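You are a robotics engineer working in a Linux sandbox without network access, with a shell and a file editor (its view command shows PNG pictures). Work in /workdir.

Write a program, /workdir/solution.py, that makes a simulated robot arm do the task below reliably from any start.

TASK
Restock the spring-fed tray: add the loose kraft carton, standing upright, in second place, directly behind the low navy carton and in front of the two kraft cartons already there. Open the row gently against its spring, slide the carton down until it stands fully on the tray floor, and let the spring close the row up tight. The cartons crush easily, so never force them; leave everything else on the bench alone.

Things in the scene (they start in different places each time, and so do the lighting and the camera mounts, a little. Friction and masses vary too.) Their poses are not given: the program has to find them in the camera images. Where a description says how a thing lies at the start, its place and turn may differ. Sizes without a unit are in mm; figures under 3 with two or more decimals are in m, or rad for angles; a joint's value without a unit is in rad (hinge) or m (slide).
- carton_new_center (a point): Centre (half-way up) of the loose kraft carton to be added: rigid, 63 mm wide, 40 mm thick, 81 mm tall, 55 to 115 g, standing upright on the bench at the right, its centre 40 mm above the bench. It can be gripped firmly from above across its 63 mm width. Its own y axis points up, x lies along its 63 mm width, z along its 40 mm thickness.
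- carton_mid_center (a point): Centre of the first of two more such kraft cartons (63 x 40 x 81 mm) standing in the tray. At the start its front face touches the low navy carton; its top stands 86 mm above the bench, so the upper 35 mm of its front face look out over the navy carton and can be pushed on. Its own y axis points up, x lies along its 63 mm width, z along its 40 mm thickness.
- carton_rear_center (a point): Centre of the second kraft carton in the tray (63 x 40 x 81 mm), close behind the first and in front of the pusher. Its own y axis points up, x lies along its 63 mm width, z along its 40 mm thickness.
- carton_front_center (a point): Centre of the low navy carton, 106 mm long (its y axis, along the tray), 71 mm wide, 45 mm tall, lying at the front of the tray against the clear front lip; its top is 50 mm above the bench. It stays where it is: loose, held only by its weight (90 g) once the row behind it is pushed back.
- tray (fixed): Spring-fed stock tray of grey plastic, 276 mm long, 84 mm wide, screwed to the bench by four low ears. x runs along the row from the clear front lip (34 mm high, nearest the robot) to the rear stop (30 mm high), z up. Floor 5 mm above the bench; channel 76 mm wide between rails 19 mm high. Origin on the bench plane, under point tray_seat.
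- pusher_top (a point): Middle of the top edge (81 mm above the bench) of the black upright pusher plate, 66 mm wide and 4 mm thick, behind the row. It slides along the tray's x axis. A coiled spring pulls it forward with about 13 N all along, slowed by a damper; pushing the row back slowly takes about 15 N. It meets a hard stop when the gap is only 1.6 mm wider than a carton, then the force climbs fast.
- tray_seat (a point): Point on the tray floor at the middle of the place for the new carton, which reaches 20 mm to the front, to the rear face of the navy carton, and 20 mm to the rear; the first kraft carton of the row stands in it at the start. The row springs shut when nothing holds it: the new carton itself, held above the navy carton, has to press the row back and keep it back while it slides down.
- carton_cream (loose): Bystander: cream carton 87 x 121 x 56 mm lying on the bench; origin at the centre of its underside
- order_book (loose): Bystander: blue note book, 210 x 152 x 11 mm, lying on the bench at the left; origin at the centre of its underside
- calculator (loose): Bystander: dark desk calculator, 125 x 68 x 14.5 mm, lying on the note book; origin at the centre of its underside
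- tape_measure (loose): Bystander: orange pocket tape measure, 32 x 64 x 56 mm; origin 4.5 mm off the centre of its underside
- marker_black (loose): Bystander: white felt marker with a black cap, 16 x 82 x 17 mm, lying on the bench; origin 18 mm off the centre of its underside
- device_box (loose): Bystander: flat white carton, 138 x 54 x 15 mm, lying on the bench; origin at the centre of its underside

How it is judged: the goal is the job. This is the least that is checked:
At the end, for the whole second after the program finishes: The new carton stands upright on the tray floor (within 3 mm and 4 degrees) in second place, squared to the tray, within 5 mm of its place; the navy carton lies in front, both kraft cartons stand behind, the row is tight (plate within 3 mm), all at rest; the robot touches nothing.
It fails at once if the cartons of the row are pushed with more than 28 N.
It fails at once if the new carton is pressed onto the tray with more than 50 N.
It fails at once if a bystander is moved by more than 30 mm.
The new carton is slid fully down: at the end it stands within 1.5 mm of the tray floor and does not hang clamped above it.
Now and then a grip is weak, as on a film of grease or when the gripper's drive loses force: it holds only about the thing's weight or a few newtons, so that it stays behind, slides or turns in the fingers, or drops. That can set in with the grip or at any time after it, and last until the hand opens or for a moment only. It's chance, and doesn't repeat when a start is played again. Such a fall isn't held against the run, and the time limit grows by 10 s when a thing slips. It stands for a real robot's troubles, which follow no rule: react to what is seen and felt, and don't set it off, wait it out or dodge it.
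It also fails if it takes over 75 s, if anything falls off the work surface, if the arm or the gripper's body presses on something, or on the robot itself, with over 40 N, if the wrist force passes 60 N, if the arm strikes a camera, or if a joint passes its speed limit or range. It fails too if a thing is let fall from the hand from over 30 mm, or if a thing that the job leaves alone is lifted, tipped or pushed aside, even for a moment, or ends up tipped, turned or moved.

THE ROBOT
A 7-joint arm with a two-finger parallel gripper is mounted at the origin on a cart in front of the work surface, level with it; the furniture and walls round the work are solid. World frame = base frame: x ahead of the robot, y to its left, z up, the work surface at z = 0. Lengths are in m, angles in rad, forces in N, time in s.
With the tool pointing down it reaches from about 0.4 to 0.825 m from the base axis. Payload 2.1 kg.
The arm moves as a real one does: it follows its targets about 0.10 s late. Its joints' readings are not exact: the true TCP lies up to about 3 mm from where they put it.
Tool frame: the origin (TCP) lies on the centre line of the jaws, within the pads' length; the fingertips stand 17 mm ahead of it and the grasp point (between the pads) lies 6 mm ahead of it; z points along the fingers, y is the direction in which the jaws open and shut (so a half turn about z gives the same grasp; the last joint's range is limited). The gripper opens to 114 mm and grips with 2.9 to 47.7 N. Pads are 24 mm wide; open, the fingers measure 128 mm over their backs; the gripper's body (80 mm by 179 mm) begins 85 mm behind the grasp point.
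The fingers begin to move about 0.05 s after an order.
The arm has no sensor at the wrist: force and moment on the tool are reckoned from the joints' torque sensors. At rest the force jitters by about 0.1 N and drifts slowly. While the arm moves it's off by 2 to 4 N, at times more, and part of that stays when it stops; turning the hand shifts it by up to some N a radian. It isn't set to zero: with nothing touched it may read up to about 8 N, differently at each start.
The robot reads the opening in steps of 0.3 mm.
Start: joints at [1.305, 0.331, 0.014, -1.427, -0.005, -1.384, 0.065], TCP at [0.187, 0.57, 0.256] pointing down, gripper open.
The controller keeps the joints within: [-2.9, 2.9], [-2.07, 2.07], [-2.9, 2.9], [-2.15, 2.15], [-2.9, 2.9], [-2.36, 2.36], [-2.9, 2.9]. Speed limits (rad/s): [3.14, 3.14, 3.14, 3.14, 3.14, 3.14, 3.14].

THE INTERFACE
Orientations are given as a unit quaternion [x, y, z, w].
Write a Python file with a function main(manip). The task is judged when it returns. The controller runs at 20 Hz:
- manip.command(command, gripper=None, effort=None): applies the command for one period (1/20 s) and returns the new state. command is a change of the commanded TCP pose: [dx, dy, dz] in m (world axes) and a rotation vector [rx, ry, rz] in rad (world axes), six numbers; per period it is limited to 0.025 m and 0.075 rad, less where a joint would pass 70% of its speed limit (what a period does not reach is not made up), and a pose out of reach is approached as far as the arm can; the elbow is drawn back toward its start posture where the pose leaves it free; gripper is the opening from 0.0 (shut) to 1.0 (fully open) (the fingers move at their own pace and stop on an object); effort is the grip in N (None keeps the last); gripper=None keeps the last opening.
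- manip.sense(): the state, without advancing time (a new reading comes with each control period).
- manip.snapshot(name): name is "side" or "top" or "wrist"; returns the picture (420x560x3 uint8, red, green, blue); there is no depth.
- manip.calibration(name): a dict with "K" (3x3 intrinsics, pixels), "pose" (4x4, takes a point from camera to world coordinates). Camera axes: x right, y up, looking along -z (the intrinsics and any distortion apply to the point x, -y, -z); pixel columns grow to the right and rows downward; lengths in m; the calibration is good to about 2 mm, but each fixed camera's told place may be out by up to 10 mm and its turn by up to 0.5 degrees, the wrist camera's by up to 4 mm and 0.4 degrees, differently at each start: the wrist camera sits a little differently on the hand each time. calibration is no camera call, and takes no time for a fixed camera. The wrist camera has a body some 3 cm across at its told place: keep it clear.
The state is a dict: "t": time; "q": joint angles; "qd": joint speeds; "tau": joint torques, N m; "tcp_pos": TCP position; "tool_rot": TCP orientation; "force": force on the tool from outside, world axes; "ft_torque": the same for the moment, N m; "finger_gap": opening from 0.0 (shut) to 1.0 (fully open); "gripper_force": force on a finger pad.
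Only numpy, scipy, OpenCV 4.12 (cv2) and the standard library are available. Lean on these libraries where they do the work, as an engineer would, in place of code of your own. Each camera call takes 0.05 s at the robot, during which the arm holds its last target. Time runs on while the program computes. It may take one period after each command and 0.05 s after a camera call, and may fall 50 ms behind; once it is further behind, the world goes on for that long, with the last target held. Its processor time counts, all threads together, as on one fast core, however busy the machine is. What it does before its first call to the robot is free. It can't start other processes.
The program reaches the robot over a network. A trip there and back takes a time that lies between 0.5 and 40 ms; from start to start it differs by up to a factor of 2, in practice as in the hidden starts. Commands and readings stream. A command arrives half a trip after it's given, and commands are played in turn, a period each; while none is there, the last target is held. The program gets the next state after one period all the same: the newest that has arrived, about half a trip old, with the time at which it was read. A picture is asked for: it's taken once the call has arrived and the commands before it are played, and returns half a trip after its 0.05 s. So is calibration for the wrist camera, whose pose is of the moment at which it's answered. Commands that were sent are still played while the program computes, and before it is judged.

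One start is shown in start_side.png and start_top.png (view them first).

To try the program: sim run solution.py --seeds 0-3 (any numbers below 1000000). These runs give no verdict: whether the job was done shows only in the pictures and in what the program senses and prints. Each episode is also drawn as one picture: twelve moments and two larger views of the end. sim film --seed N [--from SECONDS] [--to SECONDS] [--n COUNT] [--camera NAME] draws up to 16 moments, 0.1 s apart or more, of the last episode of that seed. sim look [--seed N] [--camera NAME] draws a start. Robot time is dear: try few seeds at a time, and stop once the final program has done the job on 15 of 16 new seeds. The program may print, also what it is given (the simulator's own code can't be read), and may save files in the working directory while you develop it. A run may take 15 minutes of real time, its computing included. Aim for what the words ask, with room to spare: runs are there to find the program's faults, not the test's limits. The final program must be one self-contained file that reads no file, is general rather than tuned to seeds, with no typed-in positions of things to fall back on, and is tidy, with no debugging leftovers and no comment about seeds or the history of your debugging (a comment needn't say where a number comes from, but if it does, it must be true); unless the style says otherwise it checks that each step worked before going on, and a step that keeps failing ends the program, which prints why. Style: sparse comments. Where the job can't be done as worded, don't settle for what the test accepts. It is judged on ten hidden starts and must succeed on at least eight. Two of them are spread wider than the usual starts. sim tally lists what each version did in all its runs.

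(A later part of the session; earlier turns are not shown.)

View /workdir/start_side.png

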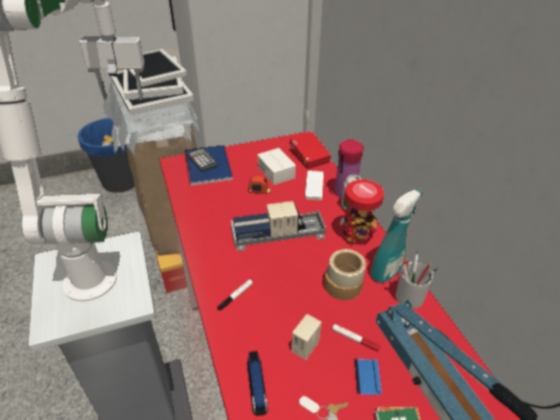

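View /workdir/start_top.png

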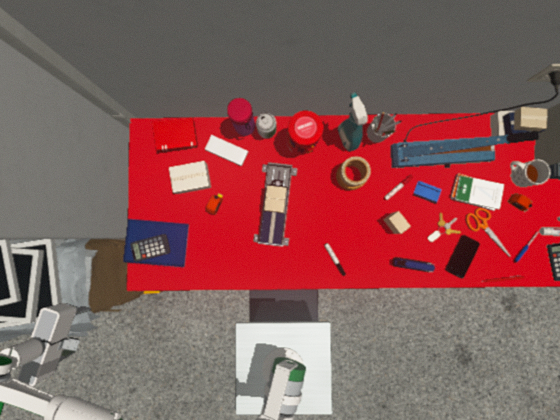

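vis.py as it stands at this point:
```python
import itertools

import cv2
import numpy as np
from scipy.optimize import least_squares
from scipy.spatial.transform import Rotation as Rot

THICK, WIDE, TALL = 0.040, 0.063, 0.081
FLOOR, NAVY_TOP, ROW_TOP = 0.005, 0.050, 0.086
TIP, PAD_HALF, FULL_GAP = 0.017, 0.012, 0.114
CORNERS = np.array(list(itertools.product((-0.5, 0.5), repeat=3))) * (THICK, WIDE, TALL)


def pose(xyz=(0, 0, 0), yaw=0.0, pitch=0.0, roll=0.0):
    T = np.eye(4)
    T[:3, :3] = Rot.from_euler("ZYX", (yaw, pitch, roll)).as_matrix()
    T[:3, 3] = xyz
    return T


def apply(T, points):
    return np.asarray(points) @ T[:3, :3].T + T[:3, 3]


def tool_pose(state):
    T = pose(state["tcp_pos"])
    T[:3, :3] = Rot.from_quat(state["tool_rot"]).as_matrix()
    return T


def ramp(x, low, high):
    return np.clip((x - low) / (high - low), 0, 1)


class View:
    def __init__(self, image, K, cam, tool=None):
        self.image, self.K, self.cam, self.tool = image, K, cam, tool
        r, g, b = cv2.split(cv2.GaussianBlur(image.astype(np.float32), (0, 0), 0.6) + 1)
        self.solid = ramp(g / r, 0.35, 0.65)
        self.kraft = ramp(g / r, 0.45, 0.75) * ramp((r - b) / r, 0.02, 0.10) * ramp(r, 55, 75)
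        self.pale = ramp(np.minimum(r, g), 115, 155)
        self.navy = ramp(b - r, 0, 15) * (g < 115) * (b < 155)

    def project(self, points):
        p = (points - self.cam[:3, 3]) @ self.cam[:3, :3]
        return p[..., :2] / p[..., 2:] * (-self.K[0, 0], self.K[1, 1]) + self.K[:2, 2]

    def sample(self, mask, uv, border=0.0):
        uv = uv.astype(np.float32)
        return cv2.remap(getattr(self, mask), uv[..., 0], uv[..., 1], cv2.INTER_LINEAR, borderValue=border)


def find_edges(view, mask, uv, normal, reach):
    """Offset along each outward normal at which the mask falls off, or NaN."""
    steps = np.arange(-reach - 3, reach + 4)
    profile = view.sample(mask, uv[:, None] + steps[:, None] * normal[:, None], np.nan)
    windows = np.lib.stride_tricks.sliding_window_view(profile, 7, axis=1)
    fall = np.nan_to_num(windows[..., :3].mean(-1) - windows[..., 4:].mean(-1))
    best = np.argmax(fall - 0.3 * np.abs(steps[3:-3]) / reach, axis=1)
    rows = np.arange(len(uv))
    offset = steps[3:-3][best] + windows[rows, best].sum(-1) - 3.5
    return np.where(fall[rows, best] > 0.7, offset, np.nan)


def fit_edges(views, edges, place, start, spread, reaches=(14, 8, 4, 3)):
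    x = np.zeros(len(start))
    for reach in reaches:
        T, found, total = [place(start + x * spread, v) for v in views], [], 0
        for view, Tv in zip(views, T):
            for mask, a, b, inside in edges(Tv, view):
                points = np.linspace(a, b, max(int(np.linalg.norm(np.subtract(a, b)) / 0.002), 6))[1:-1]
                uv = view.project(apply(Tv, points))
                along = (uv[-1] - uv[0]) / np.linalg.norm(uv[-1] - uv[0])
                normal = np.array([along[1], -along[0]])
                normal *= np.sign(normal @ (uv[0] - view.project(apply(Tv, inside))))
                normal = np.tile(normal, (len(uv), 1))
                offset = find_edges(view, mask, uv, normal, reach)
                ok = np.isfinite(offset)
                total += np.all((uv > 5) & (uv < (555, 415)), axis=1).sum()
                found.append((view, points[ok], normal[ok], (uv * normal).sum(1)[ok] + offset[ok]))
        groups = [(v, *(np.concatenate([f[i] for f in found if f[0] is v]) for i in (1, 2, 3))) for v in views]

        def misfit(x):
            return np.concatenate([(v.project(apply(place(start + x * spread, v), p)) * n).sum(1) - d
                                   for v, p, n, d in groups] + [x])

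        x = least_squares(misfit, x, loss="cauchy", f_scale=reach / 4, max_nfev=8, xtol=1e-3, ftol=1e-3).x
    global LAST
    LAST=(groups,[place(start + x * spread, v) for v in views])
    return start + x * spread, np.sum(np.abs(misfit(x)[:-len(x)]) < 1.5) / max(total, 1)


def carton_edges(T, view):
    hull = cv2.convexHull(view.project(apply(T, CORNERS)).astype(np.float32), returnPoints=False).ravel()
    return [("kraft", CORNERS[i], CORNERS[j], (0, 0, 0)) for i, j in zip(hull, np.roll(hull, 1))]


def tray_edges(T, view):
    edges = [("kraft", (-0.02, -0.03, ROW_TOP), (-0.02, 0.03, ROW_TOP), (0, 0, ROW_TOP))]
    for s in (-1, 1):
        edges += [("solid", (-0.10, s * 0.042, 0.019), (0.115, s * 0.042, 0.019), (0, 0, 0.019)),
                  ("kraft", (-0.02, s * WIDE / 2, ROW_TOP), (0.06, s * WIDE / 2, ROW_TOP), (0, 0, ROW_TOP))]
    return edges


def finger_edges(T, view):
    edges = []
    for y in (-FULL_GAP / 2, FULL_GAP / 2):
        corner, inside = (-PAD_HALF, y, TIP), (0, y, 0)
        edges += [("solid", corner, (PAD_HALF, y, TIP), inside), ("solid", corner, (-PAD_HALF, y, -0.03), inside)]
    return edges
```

```bash
cd /workdir; cat > rec.py <<'E'

import pickle as _pk, time as _tm, traceback as _tb
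_main = main
class _Rec:
    def __init__(s, m): s.m=m; s.log=[]; s.shots=[]; s.cal={}
    def command(s, c, gripper=None, effort=None):
        if 'FAULT' in globals(): gripper, effort = FAULT(s, gripper, effort)
        r=s.m.command(c, gripper=gripper, effort=effort); s.log.append((np.array(c),gripper,effort,r)); return r
    def sense(s): return s.m.sense()
    def snapshot(s, n):
        i=s.m.snapshot(n); s.shots.append((n,i,s.m.sense())); return i
    def calibration(s, n):
        c=s.m.calibration(n); s.cal.setdefault(n,(c,s.m.sense())); return c
def main(m):
    np.set_printoptions(precision=4,suppress=True,linewidth=200)
    r=_Rec(m)
    try: _main(r)
    except Exception: _tb.print_exc(); print(_tb.format_exc())
    f='/workdir/d/r_%d.pkl'%int(_tm.time()*100); print(f)
    _pk.dump((r.log,r.shots,r.cal),open(f,'wb'))
E
python3 - <<'E'
s=open('vis.py').read()
s=s.replace("self.kraft = ramp(g / r, 0.45, 0.75) * ramp((r - b) / r, 0.02, 0.10) * ramp(r, 55, 75)","self.kraft = np.maximum(ramp(g / r, 0.45, 0.75) * ramp((r - b) / r, 0.02, 0.10) * ramp(r, 55, 75), ramp(g, 190, 220))")
open('vis.py','w').write(s)
E
cat > e1.py <<'E'

FLIP=np.diag([1.,-1,-1,1])
def hand_pose(s): return tool_pose(s)@FLIP
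def diff(A,B): return np.r_[A[:3,3]-B[:3,3],Rot.from_matrix(A[:3,:3]@B[:3,:3].T).as_rotvec()]
def shifted(T,d):
    o=pose(T[:3,3]+d[:3]); o[:3,:3]=Rot.from_rotvec(d[3:]).as_matrix()@T[:3,:3]; return o
inv=np.linalg.inv
class Arm:
    def __init__(s,m):
        s.m=m; s.s=m.sense(); s.goal=hand_pose(s.s); s.sent=s.goal; s.trim=np.zeros(6)
    @property
    def hand(s): return hand_pose(s.s)
    def step(s,goal=None,gain=0.,free=None,**k):
        if goal is not None: s.goal=goal
        e=diff(s.goal,s.hand)
        if free is not None: e[:3]-=free*(free@e[:3])
        s.trim+=gain*e
        T=shifted(s.goal,s.trim); s.s=s.m.command(diff(T,s.sent),**k); s.sent=T
    def move(s,G,v=.35,**k):
        A=s.goal; d=diff(G,A); L=np.linalg.norm(d[:3])
        n=int(20*max(1.5*L/v,1.5*np.linalg.norm(d[3:])/1.2,np.sqrt(6*L/1.)))+1
        for i in range(1,n+1):
            t=i/n; s.step(shifted(A,d*t*t*(3-2*t)),**k)
    def wait(s,n,**k):
        for i in range(n): s.step(**k)
    def settle(s,n=10):
        s.wait(5); s.wait(n,gain=.15)
def main(m):
    a=Arm(m)
    c=m.calibration('wrist'); K=c['K']; eye=inv(a.hand)@c['pose']
    row,car=coarse(m.snapshot('top'),m.calibration('top')); m.snapshot('side')
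    def look():
        im=m.snapshot('wrist'); a.step(); return View(im,K,a.hand@eye,a.hand@FLIP)
    a.move(pose((row[1],row[2],.17),row[3])); a.wait(8); v=look()
    sh,q=fit_edges([v],finger_edges,lambda p,v:v.tool@pose(p),np.zeros(3),np.full(3,.004)); print(sh,q)
    eye[:3,3]-=sh*(1,-1,-1); v.cam=a.hand@eye
    p,q=fit_edges([v],tray_edges,lambda p,v:pose(p[:3],p[3]),np.array([row[1],row[2],0,row[3]]),np.array([.02,.02,.001,.1]),(30,14,8,4,3)); print(p,q)
    tray=pose((p[0],p[1],0),p[3])
    a.move(pose((car[1],car[2],.15),car[3])); a.wait(8); v=look()
    p,q=fit_edges([v],carton_edges,lambda p,v:pose((p[0],p[1],TALL/2),p[2]),np.array(car[1:],float),np.array([.02,.02,.1]),(30,14,8,4,3)); print(p,q)
    C=pose((p[0],p[1],TALL/2),p[2])
    a.move(pose((p[0],p[1],.11),p[2]),gripper=.081/FULL_GAP); a.settle(6); look()
    a.move(pose((p[0],p[1],.039),p[2]),.1); a.settle(); print('err',diff(a.goal,a.hand)); look()
    a.wait(15,gripper=0.,effort=40)
    held=inv(a.hand)@C; print(held)
    def inhand():
        v=look(); v.cam=eye
        p,q=fit_edges([v],carton_edges,lambda p,v:pose(p[:3],p[3],p[4]),np.r_[held[:3,3],0,0],np.array([.003,.002,.003,.02,.05])); print('inhand',a.s['t'],p,q,a.s['finger_gap']*114,a.s['gripper_force']); return p
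    inhand()
    a.move(pose((0,0,.057))@a.goal,.1); a.wait(4); p=inhand()
    held=pose((p[0],0,0))@pose((0,0,held[2,3]),0,np.arcsin(-held[2,0]))
    at=lambda x,z: tray@pose((x,0,z+TALL/2))@inv(held)
    a.move(at(-.052,.057),.15); a.settle(); inhand()
    ex=tray[:3,0]; ez=np.array([0,0,1.])
    def rep(tag):
        T=inv(tray)@a.hand@held; G=inv(tray)@a.sent@held
        print(tag,'%.2f'%a.s['t'],np.round((T[:3,3]-[0,0,TALL/2])*1e3,2),np.round((G[:3,3]-[0,0,TALL/2])*1e3,2),np.round(np.degrees(Rot.from_matrix(T[:3,:3]).as_rotvec()),2),np.round(tray[:3,:3].T@(a.s['force']-f0),1))
        return T,tray[:3,:3].T@(a.s['force']-f0)
    f0=a.s['force'].copy(); x=-.052
    for i in range(160):
        xm=(inv(tray)@a.hand@held)[0,3]
        x+=.0008 if xm<-.006 else .0002
        a.step(at(x,.057),gain=.1,free=ex); T,f=rep('push')
        if f[0]<-21 or xm>.005: break
    for i in range(6): a.step(gain=.1,free=ex); T,f=rep('hold')
    inhand()
    xs=T[0,3]; a.trim[:3]+=ex*(x-xs); z=.057; x=xs-.0008
    for i in range(12): a.step(at(x,z),gain=.15); T,f=rep('back')
    for i in range(120):
        z-=.0008 if T[2,3]-TALL/2>.012 else .0003
        a.step(at(x,z),gain=.1,free=ez); T,f=rep('down')
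        if f[2]>22 or T[2,3]-TALL/2<0: break
    for i in range(6): a.step(); T,f=rep('hold')
    inhand()
    for i in range(16):
        x-=.0003; a.step(at(x,z)); T,f=rep('unload')
        if f[0]>-2: break
    for i in range(12): a.step(gripper=.078/FULL_GAP); rep('open')
    look()
    a.move(pose((0,0,.1))@a.goal,.15); a.wait(6); look()
    a.move(pose(-.1*ex)@a.goal,.15,gripper=1.); a.wait(6); look(); m.snapshot('side')
E
(cat vis.py; sed -n '/^def project/,/^def down/p' p1.py | sed '$d'; cat e1.py rec.py) > run1.py; sim run run1.py --seeds 1
```

```text
seed 1: ran (35.62 s, 0.36 s of it while the program computed)
  peaks (forces smoothed over 0.04 s; joint_speed as a share of its limit): {'wrist_N': 41.01, 'joint_speed': 1.07}
  printed:
    [-0.002  -0.0024 -0.0033] 0.9516129032258065
    [ 0.492   0.0799 -0.0007  0.2798] 0.8757961783439491
    [ 0.4298 -0.3723 -0.1481] 0.7647058823529411
    err [-0.0002  0.0001 -0.0008  0.0008  0.001  -0.    ]
    [[ 1.     -0.0002  0.002  -0.0004]
     [ 0.0002  1.     -0.0009  0.0002]
     [-0.002   0.0009  1.      0.0002]
     [ 0.      0.      0.      1.    ]]
    inhand 9.9833 [-0.0017  0.0008 -0.0044  0.0516  0.0022] 0.8163265306122449 63.4620750396336 39.50072875712067
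    inhand 11.1917 [-0.0017  0.0009 -0.0046  0.0501  0.0007] 0.8187919463087249 63.4620750396336 39.500199439935386
    inhand 16.45 [-0.0014  0.0006 -0.0042  0.0494  0.0034] 0.76 63.4620750396336 39.50052722648252
    push 16.50 [-51.97   0.04  57.1 ] [-52.53   2.53  54.28] [-0.   -0.01  0.01] [-0.2  0.  -0. ]
    push 16.55 [-51.87   0.03  57.1 ] [-51.73   2.53  54.27] [-0.    0.02  0.01] [-0.3  0.4  0.2]
    push 16.60 [-51.43   0.03  57.09] [-50.93   2.52  54.26] [0.   0.05 0.01] [-0.2  0.8  0.5]
    push 16.65 [-50.59   0.02  57.08] [-50.13   2.52  54.25] [0.   0.04 0.01] [-0.3  1.6  0.4]
    push 16.70 [-49.61   0.03  57.07] [-49.33   2.52  54.24] [-0.    0.    0.01] [-1.2  1.   0.8]
    push 16.75 [-48.57   0.03  57.06] [-48.53   2.51  54.24] [-0.   -0.04  0.01] [-0.8  1.6  0.6]
    push 16.80 [-47.67   0.02  57.07] [-47.73   2.51  54.23] [-0.   -0.06  0.01] [-0.6  0.7  0.3]
    push 16.85 [-46.95   0.03  57.05] [-46.93   2.51  54.22] [-0.   -0.04  0.01] [-0.   2.   0.1]
    push 16.90 [-46.19   0.02  57.03] [-46.13   2.51  54.22] [-0.   -0.03  0.01] [ 0.2  1.5 -0.6]
    push 16.95 [-45.41   0.02  57.02] [-45.33   2.51  54.21] [-0.   -0.03  0.01] [-0.7  1.8 -0.5]
    push 17.00 [-44.63   0.02  57.02] [-44.53   2.5   54.21] [-0.   -0.02  0.01] [-0.8  1.5 -0.3]
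    push 17.05 [-44.06   0.03  57.02] [-43.73   2.5   54.21] [ 0.    0.03 -0.01] [0.  1.4 0.7]
    push 17.10 [-44.13   0.05  57.  ] [-42.93   2.5   54.21] [0.01 0.18 0.05] [-0.1  1.7 -0.1]
    push 17.15 [-43.99   0.09  57.  ] [-42.13   2.49  54.21] [ 0.02  0.3  -0.  ] [0.1 2.5 0.5]
    push 17.20 [-43.84   0.08  56.97] [-41.33   2.48  54.21] [ 0.02  0.39 -0.04] [-1.  3.  1.]
    push 17.25 [-43.72   0.06  56.78] [-40.53   2.48  54.21] [ 0.03  0.46 -0.11] [-2.2  3.1  1.9]
    push 17.30 [-43.63   0.01  56.59] [-39.73   2.47  54.23] [ 0.05  0.52 -0.16] [-3.7  2.7  2.8]
    push 17.35 [-43.53  -0.05  56.39] [-38.93   2.47  54.28] [ 0.06  0.56 -0.2 ] [-4.4  2.9  2.7]
    push 17.40 [-43.44  -0.16  56.23] [-38.13   2.48  54.34] [ 0.07  0.6  -0.25] [-5.8  3.2  3.9]
    push 17.45 [-43.39  -0.23  56.07] [-37.33   2.49  54.41] [ 0.08  0.64 -0.29] [-6.3  3.8  4.5]
    push 17.50 [-43.33  -0.23  56.05] [-36.53   2.51  54.51] [ 0.08  0.68 -0.32] [-7.2  3.8  5.4]
    push 17.55 [-43.29  -0.29  55.93] [-35.73   2.54  54.6 ] [ 0.09  0.72 -0.33] [-8.1  4.3  5.1]
    push 17.60 [-43.24  -0.33  55.88] [-34.93   2.57  54.71] [ 0.1   0.75 -0.36] [-8.4  4.7  6.3]
    push 17.65 [-43.19  -0.34  55.88] [-34.13   2.6   54.82] [ 0.1   0.79 -0.37] [-9.7  4.8  6.7]
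    push 17.70 [-43.13  -0.45  55.78] [-33.33   2.63  54.93] [ 0.11  0.8  -0.39] [-10.    5.5   5.5]
    push 17.75 [-43.09  -0.54  55.65] [-32.53   2.68  55.06] [ 0.12  0.82 -0.42] [-10.2   6.1   6.7]
    push 17.80 [-43.04  -0.54  55.65] [-31.73   2.73  55.19] [ 0.11  0.85 -0.42] [-11.5   6.6   7.8]
    push 17.85 [-42.96  -0.61  55.65] [-30.93   2.79  55.33] [ 0.12  0.86 -0.44] [-11.7   6.8   7.7]
    push 17.90 [-42.86  -0.86  55.48] [-30.13   2.85  55.46] [ 0.12  0.85 -0.46] [-12.1   6.9   7.2]
    push 17.95 [-42.76  -0.97  55.4 ] [-29.33   2.93  55.61] [ 0.09  0.86 -0.46] [-13.2   6.7   7.6]
    push 18.00 [-42.55  -1.18  55.39] [-28.53   3.03  55.77] [ 0.06  0.85 -0.44] [-13.9   6.1   7.7]
    push 18.05 [-42.25  -1.51  55.4 ] [-27.74   3.15  55.93] [ 0.03  0.83 -0.44] [-14.2   5.8   7.1]
    push 18.10 [-41.82  -2.1   55.41] [-26.94   3.3   56.09] [ 0.01  0.78 -0.45] [-13.8   5.2   6.9]
    push 18.15 [-41.26  -3.    55.41] [-26.14   3.51  56.25] [ 0.    0.7  -0.46] [-13.5   4.    6.7]
    push 18.20 [-40.92  -3.31  55.38] [-25.34   3.81  56.41] [-0.04  0.68 -0.41] [-14.2   2.9   7. ]
    push 18.25 [-40.59  -3.38  55.39] [-24.54   4.14  56.57] [-0.06  0.66 -0.38] [-14.4   2.6   6.9]
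    push 18.30 [-39.99  -3.3   55.4 ] [-23.74   4.48  56.73] [-0.06  0.61 -0.38] [-14.2   2.1   6. ]
    push 18.35 [-39.31  -3.2   55.41] [-22.94   4.81  56.89] [-0.07  0.55 -0.38] [-14.9   2.3   6.1]
    push 18.40 [-38.63  -3.09  55.43] [-22.14   5.13  57.05] [-0.08  0.5  -0.38] [-14.9   2.1   5.3]
    push 18.45 [-37.94  -2.95  55.44] [-21.34   5.44  57.21] [-0.08  0.45 -0.37] [-16.1   2.1   4.4]
    push 18.50 [-37.25  -2.8   55.46] [-20.54   5.73  57.37] [-0.08  0.41 -0.36] [-15.7   2.2   3.9]
    push 18.55 [-36.53  -2.62  55.5 ] [-19.74   6.01  57.52] [-0.07  0.37 -0.34] [-15.1   1.7   3.2]
    push 18.60 [-35.81  -2.43  55.55] [-18.94   6.27  57.67] [-0.07  0.33 -0.33] [-14.7   1.5   2.3]
    push 18.65 [-35.08  -2.25  55.59] [-18.14   6.52  57.82] [-0.07  0.3  -0.3 ] [-13.9   1.2   2.4]
    push 18.70 [-34.35  -2.08  55.64] [-17.34   6.74  57.96] [-0.06  0.27 -0.28] [-13.6   1.4   2.1]
    push 18.75 [-33.62  -1.92  55.68] [-16.54   6.95  58.09] [-0.06  0.25 -0.26] [-13.4  -0.    0.9]
    push 18.80 [-32.88  -1.8   55.72] [-15.74   7.14  58.22] [-0.06  0.22 -0.24] [-12.9   0.3   0.1]
    push 18.85 [-32.13  -1.69  55.76] [-14.94   7.32  58.35] [-0.06  0.2  -0.22] [-13.3  -0.2   0.8]
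    push 18.90 [-31.36  -1.61  55.79] [-14.14   7.49  58.48] [-0.06  0.18 -0.21] [-13.9  -0.6   0.8]
    push 18.95 [-30.57  -1.54  55.83] [-13.34   7.65  58.6 ] [-0.06  0.15 -0.19] [-13.7  -1.4   0.2]
    push 19.00 [-29.77  -1.49  55.86] [-12.54   7.81  58.72] [-0.06  0.13 -0.18] [-13.6  -1.1   0.4]
    push 19.05 [-28.96  -1.45  55.89] [-11.74   7.96  58.83] [-0.06  0.1  -0.17] [-13.8  -1.2  -0.9]
    push 19.10 [-28.14  -1.41  55.93] [-10.94   8.1   58.94] [-0.06  0.08 -0.16] [-13.8  -1.   -0.7]
    push 19.15 [-27.3   -1.38  55.96] [-10.14   8.24  59.05] [-0.06  0.05 -0.15] [-14.7  -0.8  -0.5]
    push 19.20 [-26.44  -1.35  56.  ] [-9.34  8.38 59.15] [-0.06  0.03 -0.14] [-14.1  -0.6   0. ]
    push 19.25 [-25.58  -1.33  56.03] [-8.54  8.52 59.25] [-0.06  0.01 -0.13] [-13.7  -0.7  -0.3]
    push 19.30 [-24.78  -1.3   56.1 ] [-7.74  8.65 59.35] [-0.06  0.   -0.12] [-13.   -0.7  -1.8]
    push 19.35 [-24.02  -1.29  56.15] [-6.94  8.78 59.44] [-0.06  0.   -0.12] [-12.1  -0.5  -1.7]
    push 19.40 [-23.27  -1.27  56.21] [-6.14  8.91 59.52] [-0.07  0.01 -0.11] [-12.1  -1.5  -2.2]
    push 19.45 [-22.52  -1.25  56.26] [-5.34  9.03 59.6 ] [-0.07  0.01 -0.11] [-13.2  -1.8  -2. ]
    push 19.50 [-21.78  -1.24  56.31] [-4.54  9.16 59.68] [-0.07  0.02 -0.1 ] [-13.6  -1.6  -1.3]
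    push 19.55 [-21.03  -1.23  56.36] [-3.74  9.28 59.74] [-0.07  0.03 -0.1 ] [-13.3  -1.5  -2.1]
    push 19.60 [-20.28  -1.21  56.41] [-2.94  9.41 59.81] [-0.07  0.03 -0.1 ] [-13.8  -1.2  -1.7]
    push 19.65 [-19.53  -1.2   56.45] [-2.14  9.53 59.87] [-0.07  0.04 -0.09] [-14.3  -0.5  -1.6]
    push 19.70 [-18.78  -1.19  56.49] [-1.34  9.65 59.92] [-0.07  0.04 -0.09] [-15.7  -1.   -1.5]
    push 19.75 [-18.03  -1.18  56.53] [-0.54  9.77 59.97] [-0.07  0.04 -0.09] [-15.4  -1.4  -2.6]
    push 19.80 [-17.27  -1.17  56.56] [ 0.26  9.88 60.02] [-0.07  0.04 -0.09] [-14.7  -1.6  -2.5]
    push 19.85 [-16.52  -1.16  56.59] [ 1.06 10.   60.06] [-0.07  0.04 -0.09] [-14.8  -2.1  -2.9]
    push 19.90 [-15.76  -1.15  56.62] [ 1.86 10.12 60.11] [-0.07  0.05 -0.08] [-14.5  -1.9  -2.9]
    push 19.95 [-15.    -1.14  56.65] [ 2.66 10.23 60.14] [-0.06  0.05 -0.08] [-14.4  -1.7  -2.2]
    push 20.00 [-14.24  -1.13  56.67] [ 3.46 10.35 60.18] [-0.06  0.05 -0.08] [-14.2  -1.5  -2.7]
    push 20.05 [-13.47  -1.13  56.69] [ 4.26 10.46 60.21] [-0.06  0.05 -0.08] [-15.2  -1.8  -3. ]
    push 20.10 [-12.71  -1.12  56.72] [ 5.06 10.57 60.24] [-0.06  0.05 -0.08] [-14.9  -1.2  -3.4]
    push 20.15 [-11.94  -1.11  56.74] [ 5.86 10.68 60.27] [-0.06  0.05 -0.08] [-14.4  -1.   -3. ]
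    push 20.20 [-11.18  -1.11  56.75] [ 6.66 10.79 60.3 ] [-0.07  0.05 -0.07] [-14.6  -0.8  -1.9]
    push 20.25 [-10.41  -1.12  56.77] [ 7.46 10.91 60.32] [-0.07  0.05 -0.06] [-15.   -1.4  -3.2]
    push 20.30 [-9.64 -1.13 56.79] [ 8.26 11.02 60.34] [-0.08  0.05 -0.05] [-14.8  -1.4  -3.8]
    push 20.35 [-8.87 -1.14 56.81] [ 9.06 11.13 60.36] [-0.09  0.05 -0.04] [-14.5  -0.6  -3.8]
    push 20.40 [-8.09 -1.14 56.83] [ 9.86 11.24 60.38] [-0.1   0.05 -0.02] [-14.   -0.5  -3.7]
    push 20.45 [-7.31 -1.15 56.84] [10.66 11.36 60.4 ] [-0.11  0.05 -0.01] [-13.5  -1.4  -3.8]
    push 20.50 [-6.54 -1.16 56.85] [11.46 11.47 60.42] [-0.12  0.05  0.  ] [-13.9  -1.8  -3.2]
    push 20.55 [-5.76 -1.17 56.87] [12.26 11.59 60.43] [-0.12  0.05  0.02] [-13.3  -2.1  -2.1]
    push 20.60 [-4.97 -1.17 56.88] [12.46 11.71 60.45] [-0.13  0.05  0.03] [-14.   -2.6  -1.6]
    push 20.65 [-4.28 -1.17 56.9 ] [12.66 11.82 60.46] [-0.14  0.03  0.05] [-13.6  -3.4  -1.3]
    push 20.70 [-3.78 -1.18 56.96] [12.86 11.94 60.47] [-0.15  0.    0.07] [-14.1  -3.1  -0.6]
    push 20.75 [-3.41 -1.18 57.02] [13.06 12.06 60.47] [-0.16 -0.02  0.09] [-14.7  -3.   -0.8]
    push 20.80 [-3.13 -1.18 57.06] [13.26 12.18 60.47] [-0.17 -0.02  0.1 ] [-14.4  -3.4  -0.8]
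    push 20.85 [-2.89 -1.19 57.09] [13.46 12.29 60.46] [-0.18 -0.03  0.11] [-14.6  -3.1  -1.7]
    push 20.90 [-2.67 -1.19 57.11] [13.66 12.41 60.45] [-0.18 -0.03  0.12] [-14.4  -3.3  -2.2]
    push 20.95 [-2.46 -1.19 57.11] [13.86 12.53 60.44] [-0.19 -0.02  0.12] [-14.3  -2.7  -1.9]
    push 21.00 [-2.25 -1.19 57.12] [14.06 12.65 60.43] [-0.19 -0.02  0.13] [-13.8  -2.6  -1.8]
    push 21.05 [-2.05 -1.19 57.12] [14.26 12.77 60.42] [-0.19 -0.02  0.13] [-14.1  -2.9  -1.8]
    push 21.10 [-1.84 -1.17 57.12] [14.46 12.89 60.41] [-0.19 -0.01  0.12] [-14.   -3.5  -1.9]
    push 21.15 [-1.64 -1.15 57.12] [14.66 13.01 60.4 ] [-0.18 -0.01  0.1 ] [-13.9  -3.7  -2.7]
    push 21.20 [-1.44 -1.13 57.11] [14.86 13.12 60.38] [-0.16 -0.01  0.08] [-12.9  -3.7  -2.7]
    push 21.25 [-1.25 -1.12 57.11] [15.06 13.23 60.37] [-0.15 -0.01  0.07] [-13.3  -3.5  -2.7]
    push 21.30 [-1.12 -1.11 57.11] [15.26 13.35 60.36] [-0.14  0.    0.05] [-13.5  -2.8  -2.3]
    push 21.35 [-1.09 -1.1  57.06] [15.46 13.46 60.35] [-0.13  0.02  0.02] [-13.9  -3.   -2.2]
    push 21.40 [-1.05 -1.09 57.01] [15.66 13.57 60.34] [-0.12  0.05  0.  ] [-14.   -3.   -1.9]
    push 21.45 [-1.03 -1.08 56.97] [15.86 13.68 60.34] [-0.11  0.07 -0.02] [-14.3  -2.9  -1.7]
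    push 21.50 [-1.   -1.08 56.92] [16.06 13.78 60.35] [-0.1   0.09 -0.04] [-14.7  -2.7  -1.3]
    push 21.55 [-0.98 -1.07 56.88] [16.26 13.89 60.35] [-0.09  0.11 -0.05] [-14.3  -2.7  -1.2]
    push 21.60 [-0.96 -1.06 56.85] [16.46 14.   60.37] [-0.09  0.12 -0.06] [-14.5  -3.1  -1.2]
    push 21.65 [-0.94 -1.06 56.81] [16.66 14.11 60.38] [-0.08  0.14 -0.07] [-14.9  -2.9  -1.1]
    push 21.70 [-0.92 -1.05 56.78] [16.86 14.21 60.4 ] [-0.08  0.15 -0.08] [-15.4  -3.1  -1. ]
    push 21.75 [-0.9  -1.05 56.75] [17.06 14.32 60.42] [-0.07  0.16 -0.09] [-15.3  -3.   -0.9]
    push 21.80 [-0.88 -1.04 56.72] [17.26 14.42 60.45] [-0.07  0.17 -0.1 ] [-15.2  -3.   -0.8]
    push 21.85 [-0.87 -1.04 56.69] [17.46 14.53 60.48] [-0.06  0.18 -0.1 ] [-15.4  -2.8  -0.7]
    push 21.90 [-0.86 -1.03 56.66] [17.66 14.63 60.51] [-0.06  0.19 -0.11] [-15.7  -2.9  -0.5]
    push 21.95 [-0.84 -1.03 56.65] [17.86 14.73 60.54] [-0.06  0.2  -0.11] [-16.1  -3.1  -0.8]
    push 22.00 [-0.83 -1.02 56.63] [18.06 14.84 60.58] [-0.05  0.2  -0.11] [-16.3  -3.2  -0.8]
    push 22.05 [-0.82 -1.02 56.61] [18.26 14.94 60.61] [-0.05  0.21 -0.12] [-16.3  -3.3  -0.9]
    push 22.10 [-0.81 -1.01 56.6 ] [18.46 15.04 60.65] [-0.05  0.22 -0.12] [-16.5  -3.2  -0.6]
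    push 22.15 [-0.8  -1.01 56.59] [18.66 15.14 60.69] [-0.05  0.22 -0.12] [-16.7  -3.3  -0.6]
    push 22.20 [-0.79 -1.   56.58] [18.86 15.24 60.73] [-0.05  0.23 -0.12] [-16.9  -3.5  -0.6]
    push 22.25 [-0.79 -0.99 56.58] [19.06 15.34 60.77] [-0.05  0.23 -0.12] [-16.9  -3.5  -0.6]
    push 22.30 [-0.78 -0.99 56.57] [19.26 15.44 60.82] [-0.04  0.24 -0.12] [-17.   -3.5  -0.4]
    push 22.35 [-0.77 -0.99 56.57] [19.46 15.54 60.86] [-0.04  0.24 -0.12] [-17.1  -3.6  -0.3]
    push 22.40 [-0.76 -0.98 56.57] [19.66 15.64 60.9 ] [-0.04  0.25 -0.12] [-17.4  -3.5  -0.4]
    push 22.45 [-0.76 -0.97 56.57] [19.86 15.74 60.95] [-0.04  0.25 -0.12] [-17.5  -3.7  -0.6]
    push 22.50 [-0.75 -0.97 56.57] [20.06 15.83 60.99] [-0.04  0.25 -0.12] [-17.6  -3.7  -0.3]
    push 22.55 [-0.75 -0.96 56.57] [20.26 15.93 61.03] [-0.04  0.26 -0.12] [-17.7  -3.8  -0.3]
    push 22.60 [-0.74 -0.96 56.57] [20.46 16.03 61.07] [-0.04  0.26 -0.12] [-17.9  -3.5  -0.2]
    push 22.65 [-0.74 -0.95 56.57] [20.66 16.12 61.12] [-0.04  0.26 -0.11] [-18.   -3.7  -0.3]
    push 22.70 [-0.73 -0.95 56.58] [20.86 16.22 61.16] [-0.04  0.27 -0.11] [-18.1  -3.8  -0.3]
    push 22.75 [-0.73 -0.94 56.58] [21.06 16.31 61.2 ] [-0.04  0.27 -0.11] [-18.   -3.8  -0.3]
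    push 22.80 [-0.72 -0.94 56.59] [21.26 16.41 61.24] [-0.04  0.27 -0.11] [-18.1  -3.8  -0.2]
    push 22.85 [-0.72 -0.93 56.59] [21.46 16.5  61.29] [-0.04  0.28 -0.11] [-18.1  -4.1  -0.3]
    push 22.90 [-0.71 -0.93 56.6 ] [21.66 16.59 61.33] [-0.04  0.28 -0.11] [-18.1  -3.9  -0.1]
    push 22.95 [-0.7  -0.93 56.58] [21.86 16.69 61.37] [-0.04  0.28 -0.11] [-18.2  -3.7   0.1]
    push 23.00 [-0.7  -0.92 56.56] [22.06 16.78 61.41] [-0.04  0.28 -0.11] [-18.8  -3.8   0.1]
    push 23.05 [-0.69 -0.92 56.54] [22.26 16.87 61.45] [-0.04  0.27 -0.11] [-18.9  -3.4   0.1]
    push 23.10 [-0.68 -0.91 56.52] [22.46 16.96 61.5 ] [-0.03  0.27 -0.12] [-19.   -3.5   0.4]
    push 23.15 [-0.67 -0.91 56.51] [22.66 17.05 61.55] [-0.03  0.27 -0.12] [-19.3  -3.6   0.5]
    push 23.20 [-0.66 -0.91 56.5 ] [22.86 17.15 61.6 ] [-0.03  0.27 -0.12] [-19.2  -3.5   0.5]
    push 23.25 [-0.66 -0.9  56.48] [23.06 17.24 61.65] [-0.03  0.27 -0.12] [-19.4  -3.9   0.5]
    push 23.30 [-0.65 -0.9  56.47] [23.26 17.33 61.7 ] [-0.03  0.26 -0.12] [-19.5  -3.7   0.5]
    push 23.35 [-0.64 -0.9  56.46] [23.46 17.42 61.75] [-0.03  0.26 -0.12] [-19.8  -3.9   0.6]
    push 23.40 [-0.63 -0.9  56.45] [23.66 17.51 61.8 ] [-0.03  0.26 -0.13] [-19.9  -4.    0.5]
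    push 23.45 [-0.62 -0.89 56.44] [23.86 17.6  61.86] [-0.03  0.26 -0.13] [-20.   -3.8   0.7]
    push 23.50 [-0.62 -0.89 56.44] [24.06 17.68 61.91] [-0.03  0.26 -0.13] [-20.3  -3.8   0.8]
    push 23.55 [-0.61 -0.89 56.43] [24.26 17.77 61.97] [-0.03  0.26 -0.13] [-20.3  -3.9   0.8]
    push 23.60 [-0.6  -0.88 56.43] [24.46 17.86 62.03] [-0.03  0.26 -0.13] [-20.5  -3.9   0.7]
    push 23.65 [-0.6  -0.88 56.42] [24.66 17.95 62.08] [-0.03  0.26 -0.13] [-20.7  -4.    0.8]
    push 23.70 [-0.59 -0.88 56.42] [24.86 18.04 62.14] [-0.03  0.26 -0.13] [-20.7  -4.    0.7]
    push 23.75 [-0.58 -0.88 56.41] [25.06 18.13 62.2 ] [-0.03  0.26 -0.13] [-20.9  -4.    0.8]
    push 23.80 [-0.57 -0.88 56.41] [25.26 18.21 62.26] [-0.03  0.26 -0.13] [-21.1  -4.1   0.8]
    hold 23.85 [-0.57 -0.87 56.4 ] [25.26 18.3  62.32] [-0.03  0.26 -0.13] [-21.2  -4.4   1. ]
    hold 23.90 [-0.56 -0.87 56.4 ] [25.26 18.39 62.38] [-0.03  0.25 -0.13] [-21.3  -4.4   0.8]
    hold 23.95 [-0.55 -0.87 56.4 ] [25.26 18.48 62.44] [-0.03  0.25 -0.13] [-21.4  -4.1   0.8]
    hold 24.00 [-0.55 -0.87 56.4 ] [25.26 18.56 62.5 ] [-0.03  0.24 -0.13] [-21.6  -4.1   0.8]
    hold 24.05 [-0.54 -0.87 56.4 ] [25.26 18.65 62.56] [-0.03  0.24 -0.13] [-22.   -4.4   0.6]
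    hold 24.10 [-0.54 -0.86 56.39] [25.26 18.74 62.62] [-0.03  0.23 -0.13] [-22.4  -4.6   0.7]
    inhand 24.2167 [-0.0015  0.0004 -0.0042  0.0478  0.0203] 0.5584415584415584 63.4620750396336 39.03080798890912
    back 24.27 [-0.52 -0.87 56.39] [24.34 18.87 62.71] [-0.03  0.22 -0.13] [-22.7  -4.3   0.9]
    back 24.32 [-0.52 -0.87 56.39] [24.22 19.   62.8 ] [-0.03  0.22 -0.13] [-22.9  -4.5   0.8]
    back 24.37 [-0.51 -0.86 56.39] [24.09 19.13 62.89] [-0.03  0.21 -0.13] [-22.9  -4.3   0.8]
    back 24.42 [-0.5  -0.86 56.39] [23.97 19.26 62.98] [-0.03  0.2  -0.13] [-23.3  -4.2   0.8]
    back 24.47 [-0.48 -0.86 56.47] [23.84 19.39 63.08] [-0.04  0.19 -0.13] [-23.8  -4.6   0.2]
    back 24.52 [-0.45 -0.86 56.62] [23.72 19.51 63.16] [-0.04  0.16 -0.13] [-23.2  -4.4  -0.5]
    back 24.57 [-0.43 -0.86 56.78] [23.58 19.64 63.21] [-0.04  0.14 -0.13] [-23.3  -4.6  -0.7]
    back 24.62 [-0.45 -0.86 56.83] [23.45 19.77 63.25] [-0.04  0.1  -0.11] [-23.   -4.7  -1. ]
    back 24.67 [-0.48 -0.84 56.86] [23.32 19.9  63.27] [-0.04  0.07 -0.1 ] [-22.6  -4.8  -1.1]
    back 24.72 [-0.5  -0.83 56.89] [23.19 20.03 63.29] [-0.04  0.03 -0.08] [-22.6  -4.4  -1. ]
    back 24.77 [-0.52 -0.82 56.92] [23.06 20.15 63.31] [-0.05  0.   -0.06] [-22.4  -4.9  -1.2]
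    back 24.82 [-0.54 -0.81 56.95] [22.94 20.28 63.32] [-0.05 -0.02 -0.05] [-22.5  -5.   -1.4]
    down 24.87 [-0.56 -0.8  56.98] [22.86 20.36 62.52] [-0.05 -0.04 -0.04] [-22.3  -5.4  -1.2]
    down 24.92 [-0.58 -0.79 56.81] [22.78 20.44 61.72] [-0.05 -0.06 -0.04] [-22.1  -5.   -1.2]
    down 24.97 [-0.6  -0.78 56.56] [22.71 20.51 60.92] [-0.05 -0.1  -0.04] [-22.1  -4.9  -1.4]
    down 25.02 [-0.63 -0.78 56.29] [22.64 20.59 60.12] [-0.05 -0.13 -0.04] [-21.9  -5.2  -0.1]
    down 25.07 [-0.68 -0.78 56.07] [22.56 20.67 59.32] [-0.05 -0.16 -0.05] [-22.5  -5.3   0.9]
    down 25.12 [-0.72 -0.78 55.91] [22.5  20.75 58.52] [-0.05 -0.18 -0.06] [-22.5  -4.9   2.8]
    down 25.17 [-0.75 -0.79 55.79] [22.44 20.83 57.72] [-0.05 -0.2  -0.07] [-23.1  -4.6   4.9]
    down 25.22 [-0.79 -0.79 55.68] [22.38 20.91 56.92] [-0.05 -0.21 -0.08] [-23.7  -4.    6.6]
    down 25.27 [-0.83 -0.79 55.55] [22.32 20.98 56.13] [-0.05 -0.22 -0.09] [-24.3  -3.9   8.2]
    down 25.32 [-0.91 -0.79 55.35] [22.27 21.06 55.33] [-0.05 -0.21 -0.1 ] [-24.8  -3.6  10.7]
    down 25.37 [-0.96 -0.79 55.18] [22.23 21.14 54.53] [-0.06 -0.19 -0.11] [-25.8  -3.3  12.5]
    down 25.42 [-1.01 -0.79 55.03] [22.19 21.22 53.73] [-0.06 -0.17 -0.13] [-27.2  -3.2  15.7]
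    down 25.47 [-1.06 -0.79 54.88] [22.16 21.3  52.93] [-0.06 -0.15 -0.13] [-27.8  -2.7  18.4]
    down 25.52 [-1.09 -0.79 54.74] [22.13 21.38 52.13] [-0.06 -0.13 -0.15] [-28.8  -2.4  20.9]
    down 25.57 [-1.01 -0.55 53.93] [22.11 21.46 51.33] [-0.02 -0.16 -0.13] [-28.   -2.9  15.8]
    down 25.62 [-1.06 -0.06 52.59] [22.08 21.51 50.53] [ 0.03 -0.16 -0.11] [-27.3  -3.3  14.9]
    down 25.67 [-1.08  0.21 51.7 ] [22.05 21.52 49.73] [ 0.05 -0.14 -0.09] [-26.4  -2.9  15.3]
    down 25.72 [-1.09  0.47 50.84] [22.02 21.5  48.93] [ 0.07 -0.13 -0.07] [-25.6  -2.3  15.3]
    down 25.77 [-1.11  0.71 50.01] [22.   21.45 48.13] [ 0.09 -0.11 -0.05] [-26.2  -2.3  15.7]
    down 25.82 [-1.14  0.91 49.22] [21.97 21.38 47.33] [ 0.1  -0.09 -0.05] [-27.2  -1.5  17.1]
    down 25.87 [-1.12  1.08 48.5 ] [21.96 21.29 46.53] [ 0.11 -0.09 -0.06] [-27.2  -1.4  15.8]
    down 25.92 [-1.11  1.25 47.73] [21.93 21.18 45.73] [ 0.12 -0.08 -0.05] [-27.4  -1.2  15.5]
    down 25.97 [-1.11  1.39 46.97] [21.91 21.06 44.93] [ 0.13 -0.07 -0.04] [-26.1  -2.4  15.4]
    down 26.02 [-1.11  1.54 46.2 ] [21.89 20.92 44.13] [ 0.14 -0.06 -0.03] [-26.9  -2.8  15.9]
    down 26.07 [-1.13  1.68 45.43] [21.87 20.76 43.33] [ 0.14 -0.05 -0.02] [-27.4  -3.2  15.6]
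    down 26.12 [-1.15  1.8  44.66] [21.85 20.59 42.53] [ 0.15 -0.04 -0.02] [-29.2  -3.   14.2]
    down 26.17 [-1.17  1.92 43.88] [21.83 20.41 41.73] [ 0.16 -0.03 -0.03] [-30.3  -0.9  16.4]
    down 26.22 [-1.19  2.02 43.1 ] [21.81 20.22 40.93] [ 0.16 -0.03 -0.04] [-28.8   0.1  17.6]
    down 26.27 [-1.18  2.11 42.31] [21.8  20.02 40.13] [ 0.17 -0.02 -0.03] [-28.8  -1.   17.4]
    down 26.32 [-1.18  2.2  41.54] [21.78 19.81 39.33] [ 0.17 -0.02 -0.03] [-27.7  -1.2  17.1]
    down 26.37 [-1.16  2.26 40.76] [21.77 19.59 38.53] [ 0.17 -0.02 -0.01] [-27.5   0.1  16.9]
    down 26.42 [-1.16  2.32 39.96] [21.75 19.36 37.73] [ 0.17 -0.02 -0.02] [-28.6  -1.2  16.4]
    down 26.47 [-1.19  2.37 39.17] [21.73 19.13 36.93] [ 0.18 -0.01 -0.03] [-29.   -0.7  17.6]
    down 26.52 [-1.21  2.43 38.39] [21.72 18.89 36.13] [ 0.18 -0.01 -0.02] [-29.2  -0.7  18.7]
    down 26.57 [-1.19  2.48 37.51] [21.7  18.65 35.33] [ 0.19 -0.01 -0.02] [-28.4  -0.5  17.4]
    down 26.62 [-1.19  2.57 36.7 ] [21.69 18.4  34.53] [ 0.2  -0.01 -0.02] [-28.2  -0.5  18.2]
    down 26.67 [-1.2   2.64 35.88] [21.67 18.15 33.73] [ 0.23 -0.02 -0.04] [-28.5  -0.9  18.9]
    down 26.72 [-1.21  2.72 35.03] [21.66 17.88 32.93] [ 0.26 -0.02 -0.05] [-28.5   0.   18.6]
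    down 26.77 [-1.21  2.79 34.17] [21.65 17.61 32.13] [ 0.28 -0.03 -0.07] [-28.7  -1.1  19. ]
    down 26.82 [-1.21  2.88 33.3 ] [21.64 17.33 31.33] [ 0.31 -0.03 -0.08] [-28.4  -1.   19. ]
    down 26.87 [-1.22  2.96 32.42] [21.62 17.04 30.53] [ 0.34 -0.04 -0.1 ] [-28.1  -0.9  18.4]
    down 26.92 [-1.22  3.05 31.54] [21.61 16.75 29.73] [ 0.37 -0.04 -0.11] [-28.   -0.3  16.9]
    down 26.97 [-1.22  3.11 30.65] [21.6  16.44 28.93] [ 0.38 -0.05 -0.12] [-28.7  -0.1  15.7]
    down 27.02 [-1.23  3.15 29.84] [21.59 16.13 28.13] [ 0.38 -0.04 -0.11] [-28.3   1.1  16.5]
    down 27.07 [-1.23  3.17 29.03] [21.58 15.82 27.33] [ 0.37 -0.03 -0.1 ] [-28.2   0.8  17.7]
    down 27.12 [-1.23  3.16 28.23] [21.57 15.5  26.53] [ 0.35 -0.03 -0.09] [-27.7   0.4  17.7]
    down 27.17 [-1.23  3.15 27.45] [21.56 15.18 25.73] [ 0.34 -0.02 -0.09] [-29.    0.3  19.1]
    down 27.22 [-1.23  3.13 26.67] [21.55 14.87 24.93] [ 0.32 -0.02 -0.08] [-28.1   0.3  17.9]
    down 27.27 [-1.22  3.1  25.9 ] [21.54 14.56 24.13] [ 0.31 -0.02 -0.07] [-28.1   1.6  16.2]
    down 27.32 [-1.22  3.06 25.13] [21.53 14.25 23.33] [ 0.3  -0.01 -0.06] [-28.7   1.7  16.9]
    down 27.37 [-1.22  3.02 24.37] [21.51 13.94 22.53] [ 0.28 -0.01 -0.06] [-28.6   2.6  16.9]
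    down 27.42 [-1.22  2.97 23.6 ] [21.5  13.64 21.73] [ 0.27 -0.01 -0.06] [-28.1   3.6  17.8]
    down 27.47 [-0.71  2.86 22.27] [21.49 13.34 20.93] [ 0.22 -0.1   0.31] [-27.5   1.5  12.4]
    down 27.52 [-0.71  2.77 21.25] [21.43 13.05 20.13] [ 0.2  -0.1   0.34] [-27.6   2.4  13.8]
    down 27.57 [-0.72  2.7  20.36] [21.37 12.78 19.33] [ 0.18 -0.09  0.36] [-27.6   3.   13.8]
    down 27.62 [-0.72  2.63 19.51] [21.31 12.51 18.54] [ 0.16 -0.08  0.37] [-27.4   2.6  14.4]
    down 27.67 [-0.72  2.56 18.69] [21.24 12.24 17.74] [ 0.15 -0.08  0.37] [-26.9   2.8  14.8]
    down 27.72 [-0.72  2.48 17.89] [21.18 11.99 16.94] [ 0.14 -0.08  0.36] [-26.2   3.4  15.1]
    down 27.77 [-0.72  2.39 17.09] [21.12 11.74 16.14] [ 0.14 -0.08  0.35] [-26.5   3.8  15.4]
    down 27.82 [-0.72  2.3  16.28] [21.06 11.5  15.34] [ 0.13 -0.08  0.34] [-26.    4.   15.2]
    down 27.87 [-0.72  2.2  15.48] [21.   11.27 14.54] [ 0.12 -0.08  0.33] [-25.4   4.5  14.7]
    down 27.92 [-0.71  2.1  14.68] [20.94 11.05 13.74] [ 0.11 -0.08  0.33] [-25.6   4.6  13.7]
    down 27.97 [-0.71  2.   13.89] [20.87 10.84 12.94] [ 0.1  -0.08  0.31] [-25.3   5.3  14.5]
    down 28.02 [-0.7  1.9 13.1] [20.81 10.64 12.14] [ 0.09 -0.08  0.29] [-25.3   4.2  15. ]
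    down 28.07 [-0.69  1.8  12.31] [20.75 10.45 11.34] [ 0.08 -0.08  0.27] [-24.8   3.4  14.3]
    down 28.12 [-0.68  1.7  11.52] [20.68 10.27 10.54] [ 0.08 -0.09  0.25] [-24.6   4.   14.2]
    down 28.17 [-0.68  1.59 10.73] [20.62 10.1  10.24] [ 0.07 -0.09  0.23] [-24.3   3.6  13.6]
    down 28.22 [-0.67  1.51 10.1 ] [20.55  9.94  9.94] [ 0.06 -0.09  0.22] [-23.6   4.   12.8]
    down 28.27 [-0.66  1.46  9.7 ] [20.48  9.79  9.64] [ 0.05 -0.09  0.21] [-24.    3.4  13.5]
    down 28.32 [-0.66  1.41  9.38] [20.42  9.64  9.34] [ 0.05 -0.09  0.19] [-23.6   3.6  14.1]
    down 28.37 [-0.65  1.41  9.3 ] [20.35  9.5   9.04] [ 0.05 -0.08  0.17] [-23.8   3.3  15.2]
    down 28.42 [-0.65  1.33  8.87] [20.28  9.36  8.74] [ 0.05 -0.09  0.17] [-24.4   2.7  13.1]
    down 28.47 [-0.65  1.28  8.54] [20.21  9.23  8.44] [ 0.04 -0.09  0.17] [-24.1   2.7  13.8]
    down 28.52 [-0.64  1.23  8.24] [20.14  9.1   8.14] [ 0.04 -0.09  0.16] [-24.2   3.   13.6]
    down 28.57 [-0.64  1.18  7.94] [20.08  8.98  7.84] [ 0.03 -0.09  0.15] [-24.5   3.1  13.2]
    down 28.62 [-0.64  1.14  7.66] [20.01  8.86  7.54] [ 0.03 -0.09  0.15] [-24.1   3.3  13. ]
    down 28.67 [-0.64  1.09  7.37] [19.94  8.75  7.24] [ 0.03 -0.09  0.14] [-24.5   3.1  12.7]
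    down 28.72 [-0.64  1.05  7.08] [19.87  8.64  6.94] [ 0.02 -0.09  0.14] [-24.2   3.8  12.4]
    down 28.77 [-0.64  1.    6.8 ] [19.8   8.53  6.64] [ 0.02 -0.09  0.13] [-23.9   3.4  12.4]
    down 28.82 [-0.64  0.96  6.51] [19.73  8.43  6.34] [ 0.02 -0.09  0.13] [-23.7   3.2  12.5]
    down 28.87 [-0.64  0.91  6.23] [19.66  8.34  6.04] [ 0.01 -0.09  0.13] [-23.9   4.   12.3]
    down 28.92 [-0.63  0.87  5.95] [19.59  8.24  5.74] [ 0.01 -0.09  0.13] [-23.5   4.2  11.7]
    down 28.97 [-0.63  0.82  5.66] [19.52  8.16  5.44] [ 0.   -0.09  0.12] [-23.2   4.3  11.7]
    down 29.02 [-0.63  0.78  5.38] [19.45  8.08  5.14] [-0.   -0.09  0.12] [-22.7   4.5  12.3]
    down 29.07 [-0.63  0.74  5.1 ] [19.38  8.    4.84] [-0.01 -0.09  0.12] [-22.2   5.   12.6]
    down 29.12 [-0.63  0.7   4.89] [19.31  7.92  4.54] [-0.01 -0.09  0.11] [-22.1   5.1  12.8]
    down 29.17 [-0.63  0.7   4.87] [19.24  7.85  4.24] [-0.01 -0.08  0.11] [-22.4   5.5  15. ]
    down 29.22 [-0.63  0.69  4.85] [19.17  7.78  3.94] [-0.01 -0.08  0.11] [-22.8   5.6  16.4]
    down 29.27 [-0.63  0.69  4.83] [19.1   7.71  3.64] [-0.   -0.07  0.1 ] [-23.3   5.7  17.6]
    down 29.32 [-0.63  0.69  4.82] [19.03  7.65  3.34] [-0.   -0.07  0.1 ] [-23.7   6.   18.9]
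    down 29.37 [-0.63  0.69  4.81] [18.96  7.58  3.04] [-0.   -0.07  0.1 ] [-24.1   6.3  20.2]
    down 29.42 [-0.62  0.68  4.78] [18.89  7.51  2.74] [ 0.   -0.07  0.09] [-24.4   6.2  21.2]
    down 29.47 [-0.62  0.68  4.76] [18.81  7.44  2.44] [ 0.   -0.06  0.09] [-24.6   6.4  22.4]
    hold 29.52 [-0.62  0.68  4.75] [18.81  7.44  2.44] [ 0.   -0.06  0.09] [-25.    6.6  23.8]
    hold 29.57 [-0.62  0.67  4.75] [18.81  7.44  2.44] [ 0.   -0.06  0.09] [-25.    6.6  24.1]
    hold 29.62 [-0.62  0.67  4.75] [18.81  7.44  2.44] [ 0.   -0.06  0.09] [-25.2   6.6  24. ]
    hold 29.67 [-0.62  0.67  4.75] [18.81  7.44  2.44] [ 0.   -0.06  0.09] [-25.1   6.7  24.1]
    hold 29.72 [-0.62  0.67  4.75] [18.81  7.44  2.44] [ 0.   -0.06  0.09] [-25.2   6.6  24.2]
    hold 29.77 [-0.62  0.67  4.75] [18.81  7.44  2.44] [ 0.   -0.06  0.09] [-25.2   6.7  24. ]
    inhand 29.875 [-0.0022  0.0008 -0.0045  0.0284 -0.01  ] 0.3142857142857143 63.4620750396336 39.38457851938438
    unload 29.93 [-0.62  0.67  4.75] [18.51  7.44  2.44] [ 0.   -0.06  0.09] [-25.3   6.6  24.1]
    unload 29.98 [-0.62  0.67  4.74] [18.21  7.44  2.44] [ 0.   -0.06  0.09] [-25.4   6.7  24.7]
    unload 30.02 [-0.63  0.67  4.72] [17.91  7.44  2.44] [ 0.   -0.07  0.09] [-25.6   6.5  26.2]
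    unload 30.07 [-0.64  0.67  4.71] [17.61  7.44  2.44] [ 0.   -0.08  0.09] [-25.5   6.8  27.7]
    unload 30.12 [-0.64  0.66  4.69] [17.31  7.44  2.44] [ 0.01 -0.09  0.09] [-25.6   7.2  28.9]
    unload 30.18 [-0.65  0.66  4.69] [17.01  7.44  2.44] [ 0.01 -0.1   0.09] [-25.4   7.4  29.2]
    unload 30.23 [-0.65  0.66  4.69] [16.71  7.44  2.44] [ 0.01 -0.13  0.08] [-24.7   7.5  28.7]
    unload 30.27 [-0.66  0.65  4.69] [16.41  7.44  2.44] [ 0.01 -0.17  0.08] [-24.4   7.6  28.3]
    unload 30.32 [-0.67  0.65  4.69] [16.11  7.44  2.44] [ 0.   -0.21  0.08] [-24.4   7.8  27.9]
    unload 30.38 [-0.68  0.65  4.69] [15.81  7.44  2.44] [ 0.   -0.24  0.08] [-23.5   7.8  28. ]
    unload 30.43 [-0.69  0.65  4.69] [15.51  7.44  2.44] [ 0.   -0.28  0.08] [-22.7   7.7  27.4]
    unload 30.48 [-0.7   0.65  4.69] [15.21  7.44  2.44] [ 0.   -0.32  0.08] [-22.2   8.3  27. ]
    unload 30.52 [-0.71  0.64  4.69] [14.91  7.44  2.44] [ 0.   -0.36  0.08] [-21.7   8.2  26.7]
    unload 30.57 [-0.72  0.64  4.69] [14.61  7.44  2.44] [ 0.   -0.4   0.08] [-21.4   8.1  26.1]
    unload 30.62 [-0.72  0.64  4.7 ] [14.31  7.44  2.44] [-0.   -0.44  0.08] [-21.1   8.   25.8]
    unload 30.68 [-0.73  0.63  4.7 ] [14.01  7.44  2.44] [-0.   -0.48  0.08] [-20.8   8.3  25.4]
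    open 30.73 [-0.74  0.63  4.7 ] [14.01  7.44  2.44] [-0.   -0.52  0.08] [-20.3   8.3  25. ]
    open 30.77 [8.01 0.76 4.14] [14.01  7.44  2.44] [-0.16 -1.87  0.7 ] [-9.5  3.4  4.6]
    open 30.82 [7.39 3.06 3.91] [14.01  7.44  2.44] [-0.11 -1.81  0.87] [-8.9  2.2  7. ]
    open 30.88 [7.47 5.15 3.81] [14.01  7.44  2.44] [-0.   -1.77  0.98] [-10.6   3.5   7.6]
    open 30.93 [7.59 5.79 3.77] [14.01  7.44  2.44] [ 0.06 -1.78  0.95] [-10.5   4.3   7.2]
    open 30.98 [7.63 6.02 3.75] [14.01  7.44  2.44] [ 0.07 -1.78  0.96] [-10.4   4.4   7.8]
    open 31.02 [7.65 6.1  3.74] [14.01  7.44  2.44] [ 0.07 -1.78  0.97] [-10.8   4.2   7.4]
    open 31.07 [7.66 6.13 3.74] [14.01  7.44  2.44] [ 0.07 -1.78  0.97] [-10.6   4.3   7.4]
    open 31.12 [7.66 6.14 3.74] [14.01  7.44  2.44] [ 0.07 -1.78  0.97] [-10.7   4.2   7.5]
    open 31.18 [7.66 6.14 3.74] [14.01  7.44  2.44] [ 0.07 -1.78  0.97] [-10.7   4.3   7.5]
    open 31.23 [7.66 6.15 3.74] [14.01  7.44  2.44] [ 0.07 -1.78  0.97] [-10.7   4.2   7.6]
    open 31.27 [7.66 6.15 3.74] [14.01  7.44  2.44] [ 0.07 -1.78  0.97] [-10.8   4.    7.6]
    /workdir/d/r_179921530818.pkl
seed 1 drawn, picture: /workdir/pics/film_4_1.png
1 run
```

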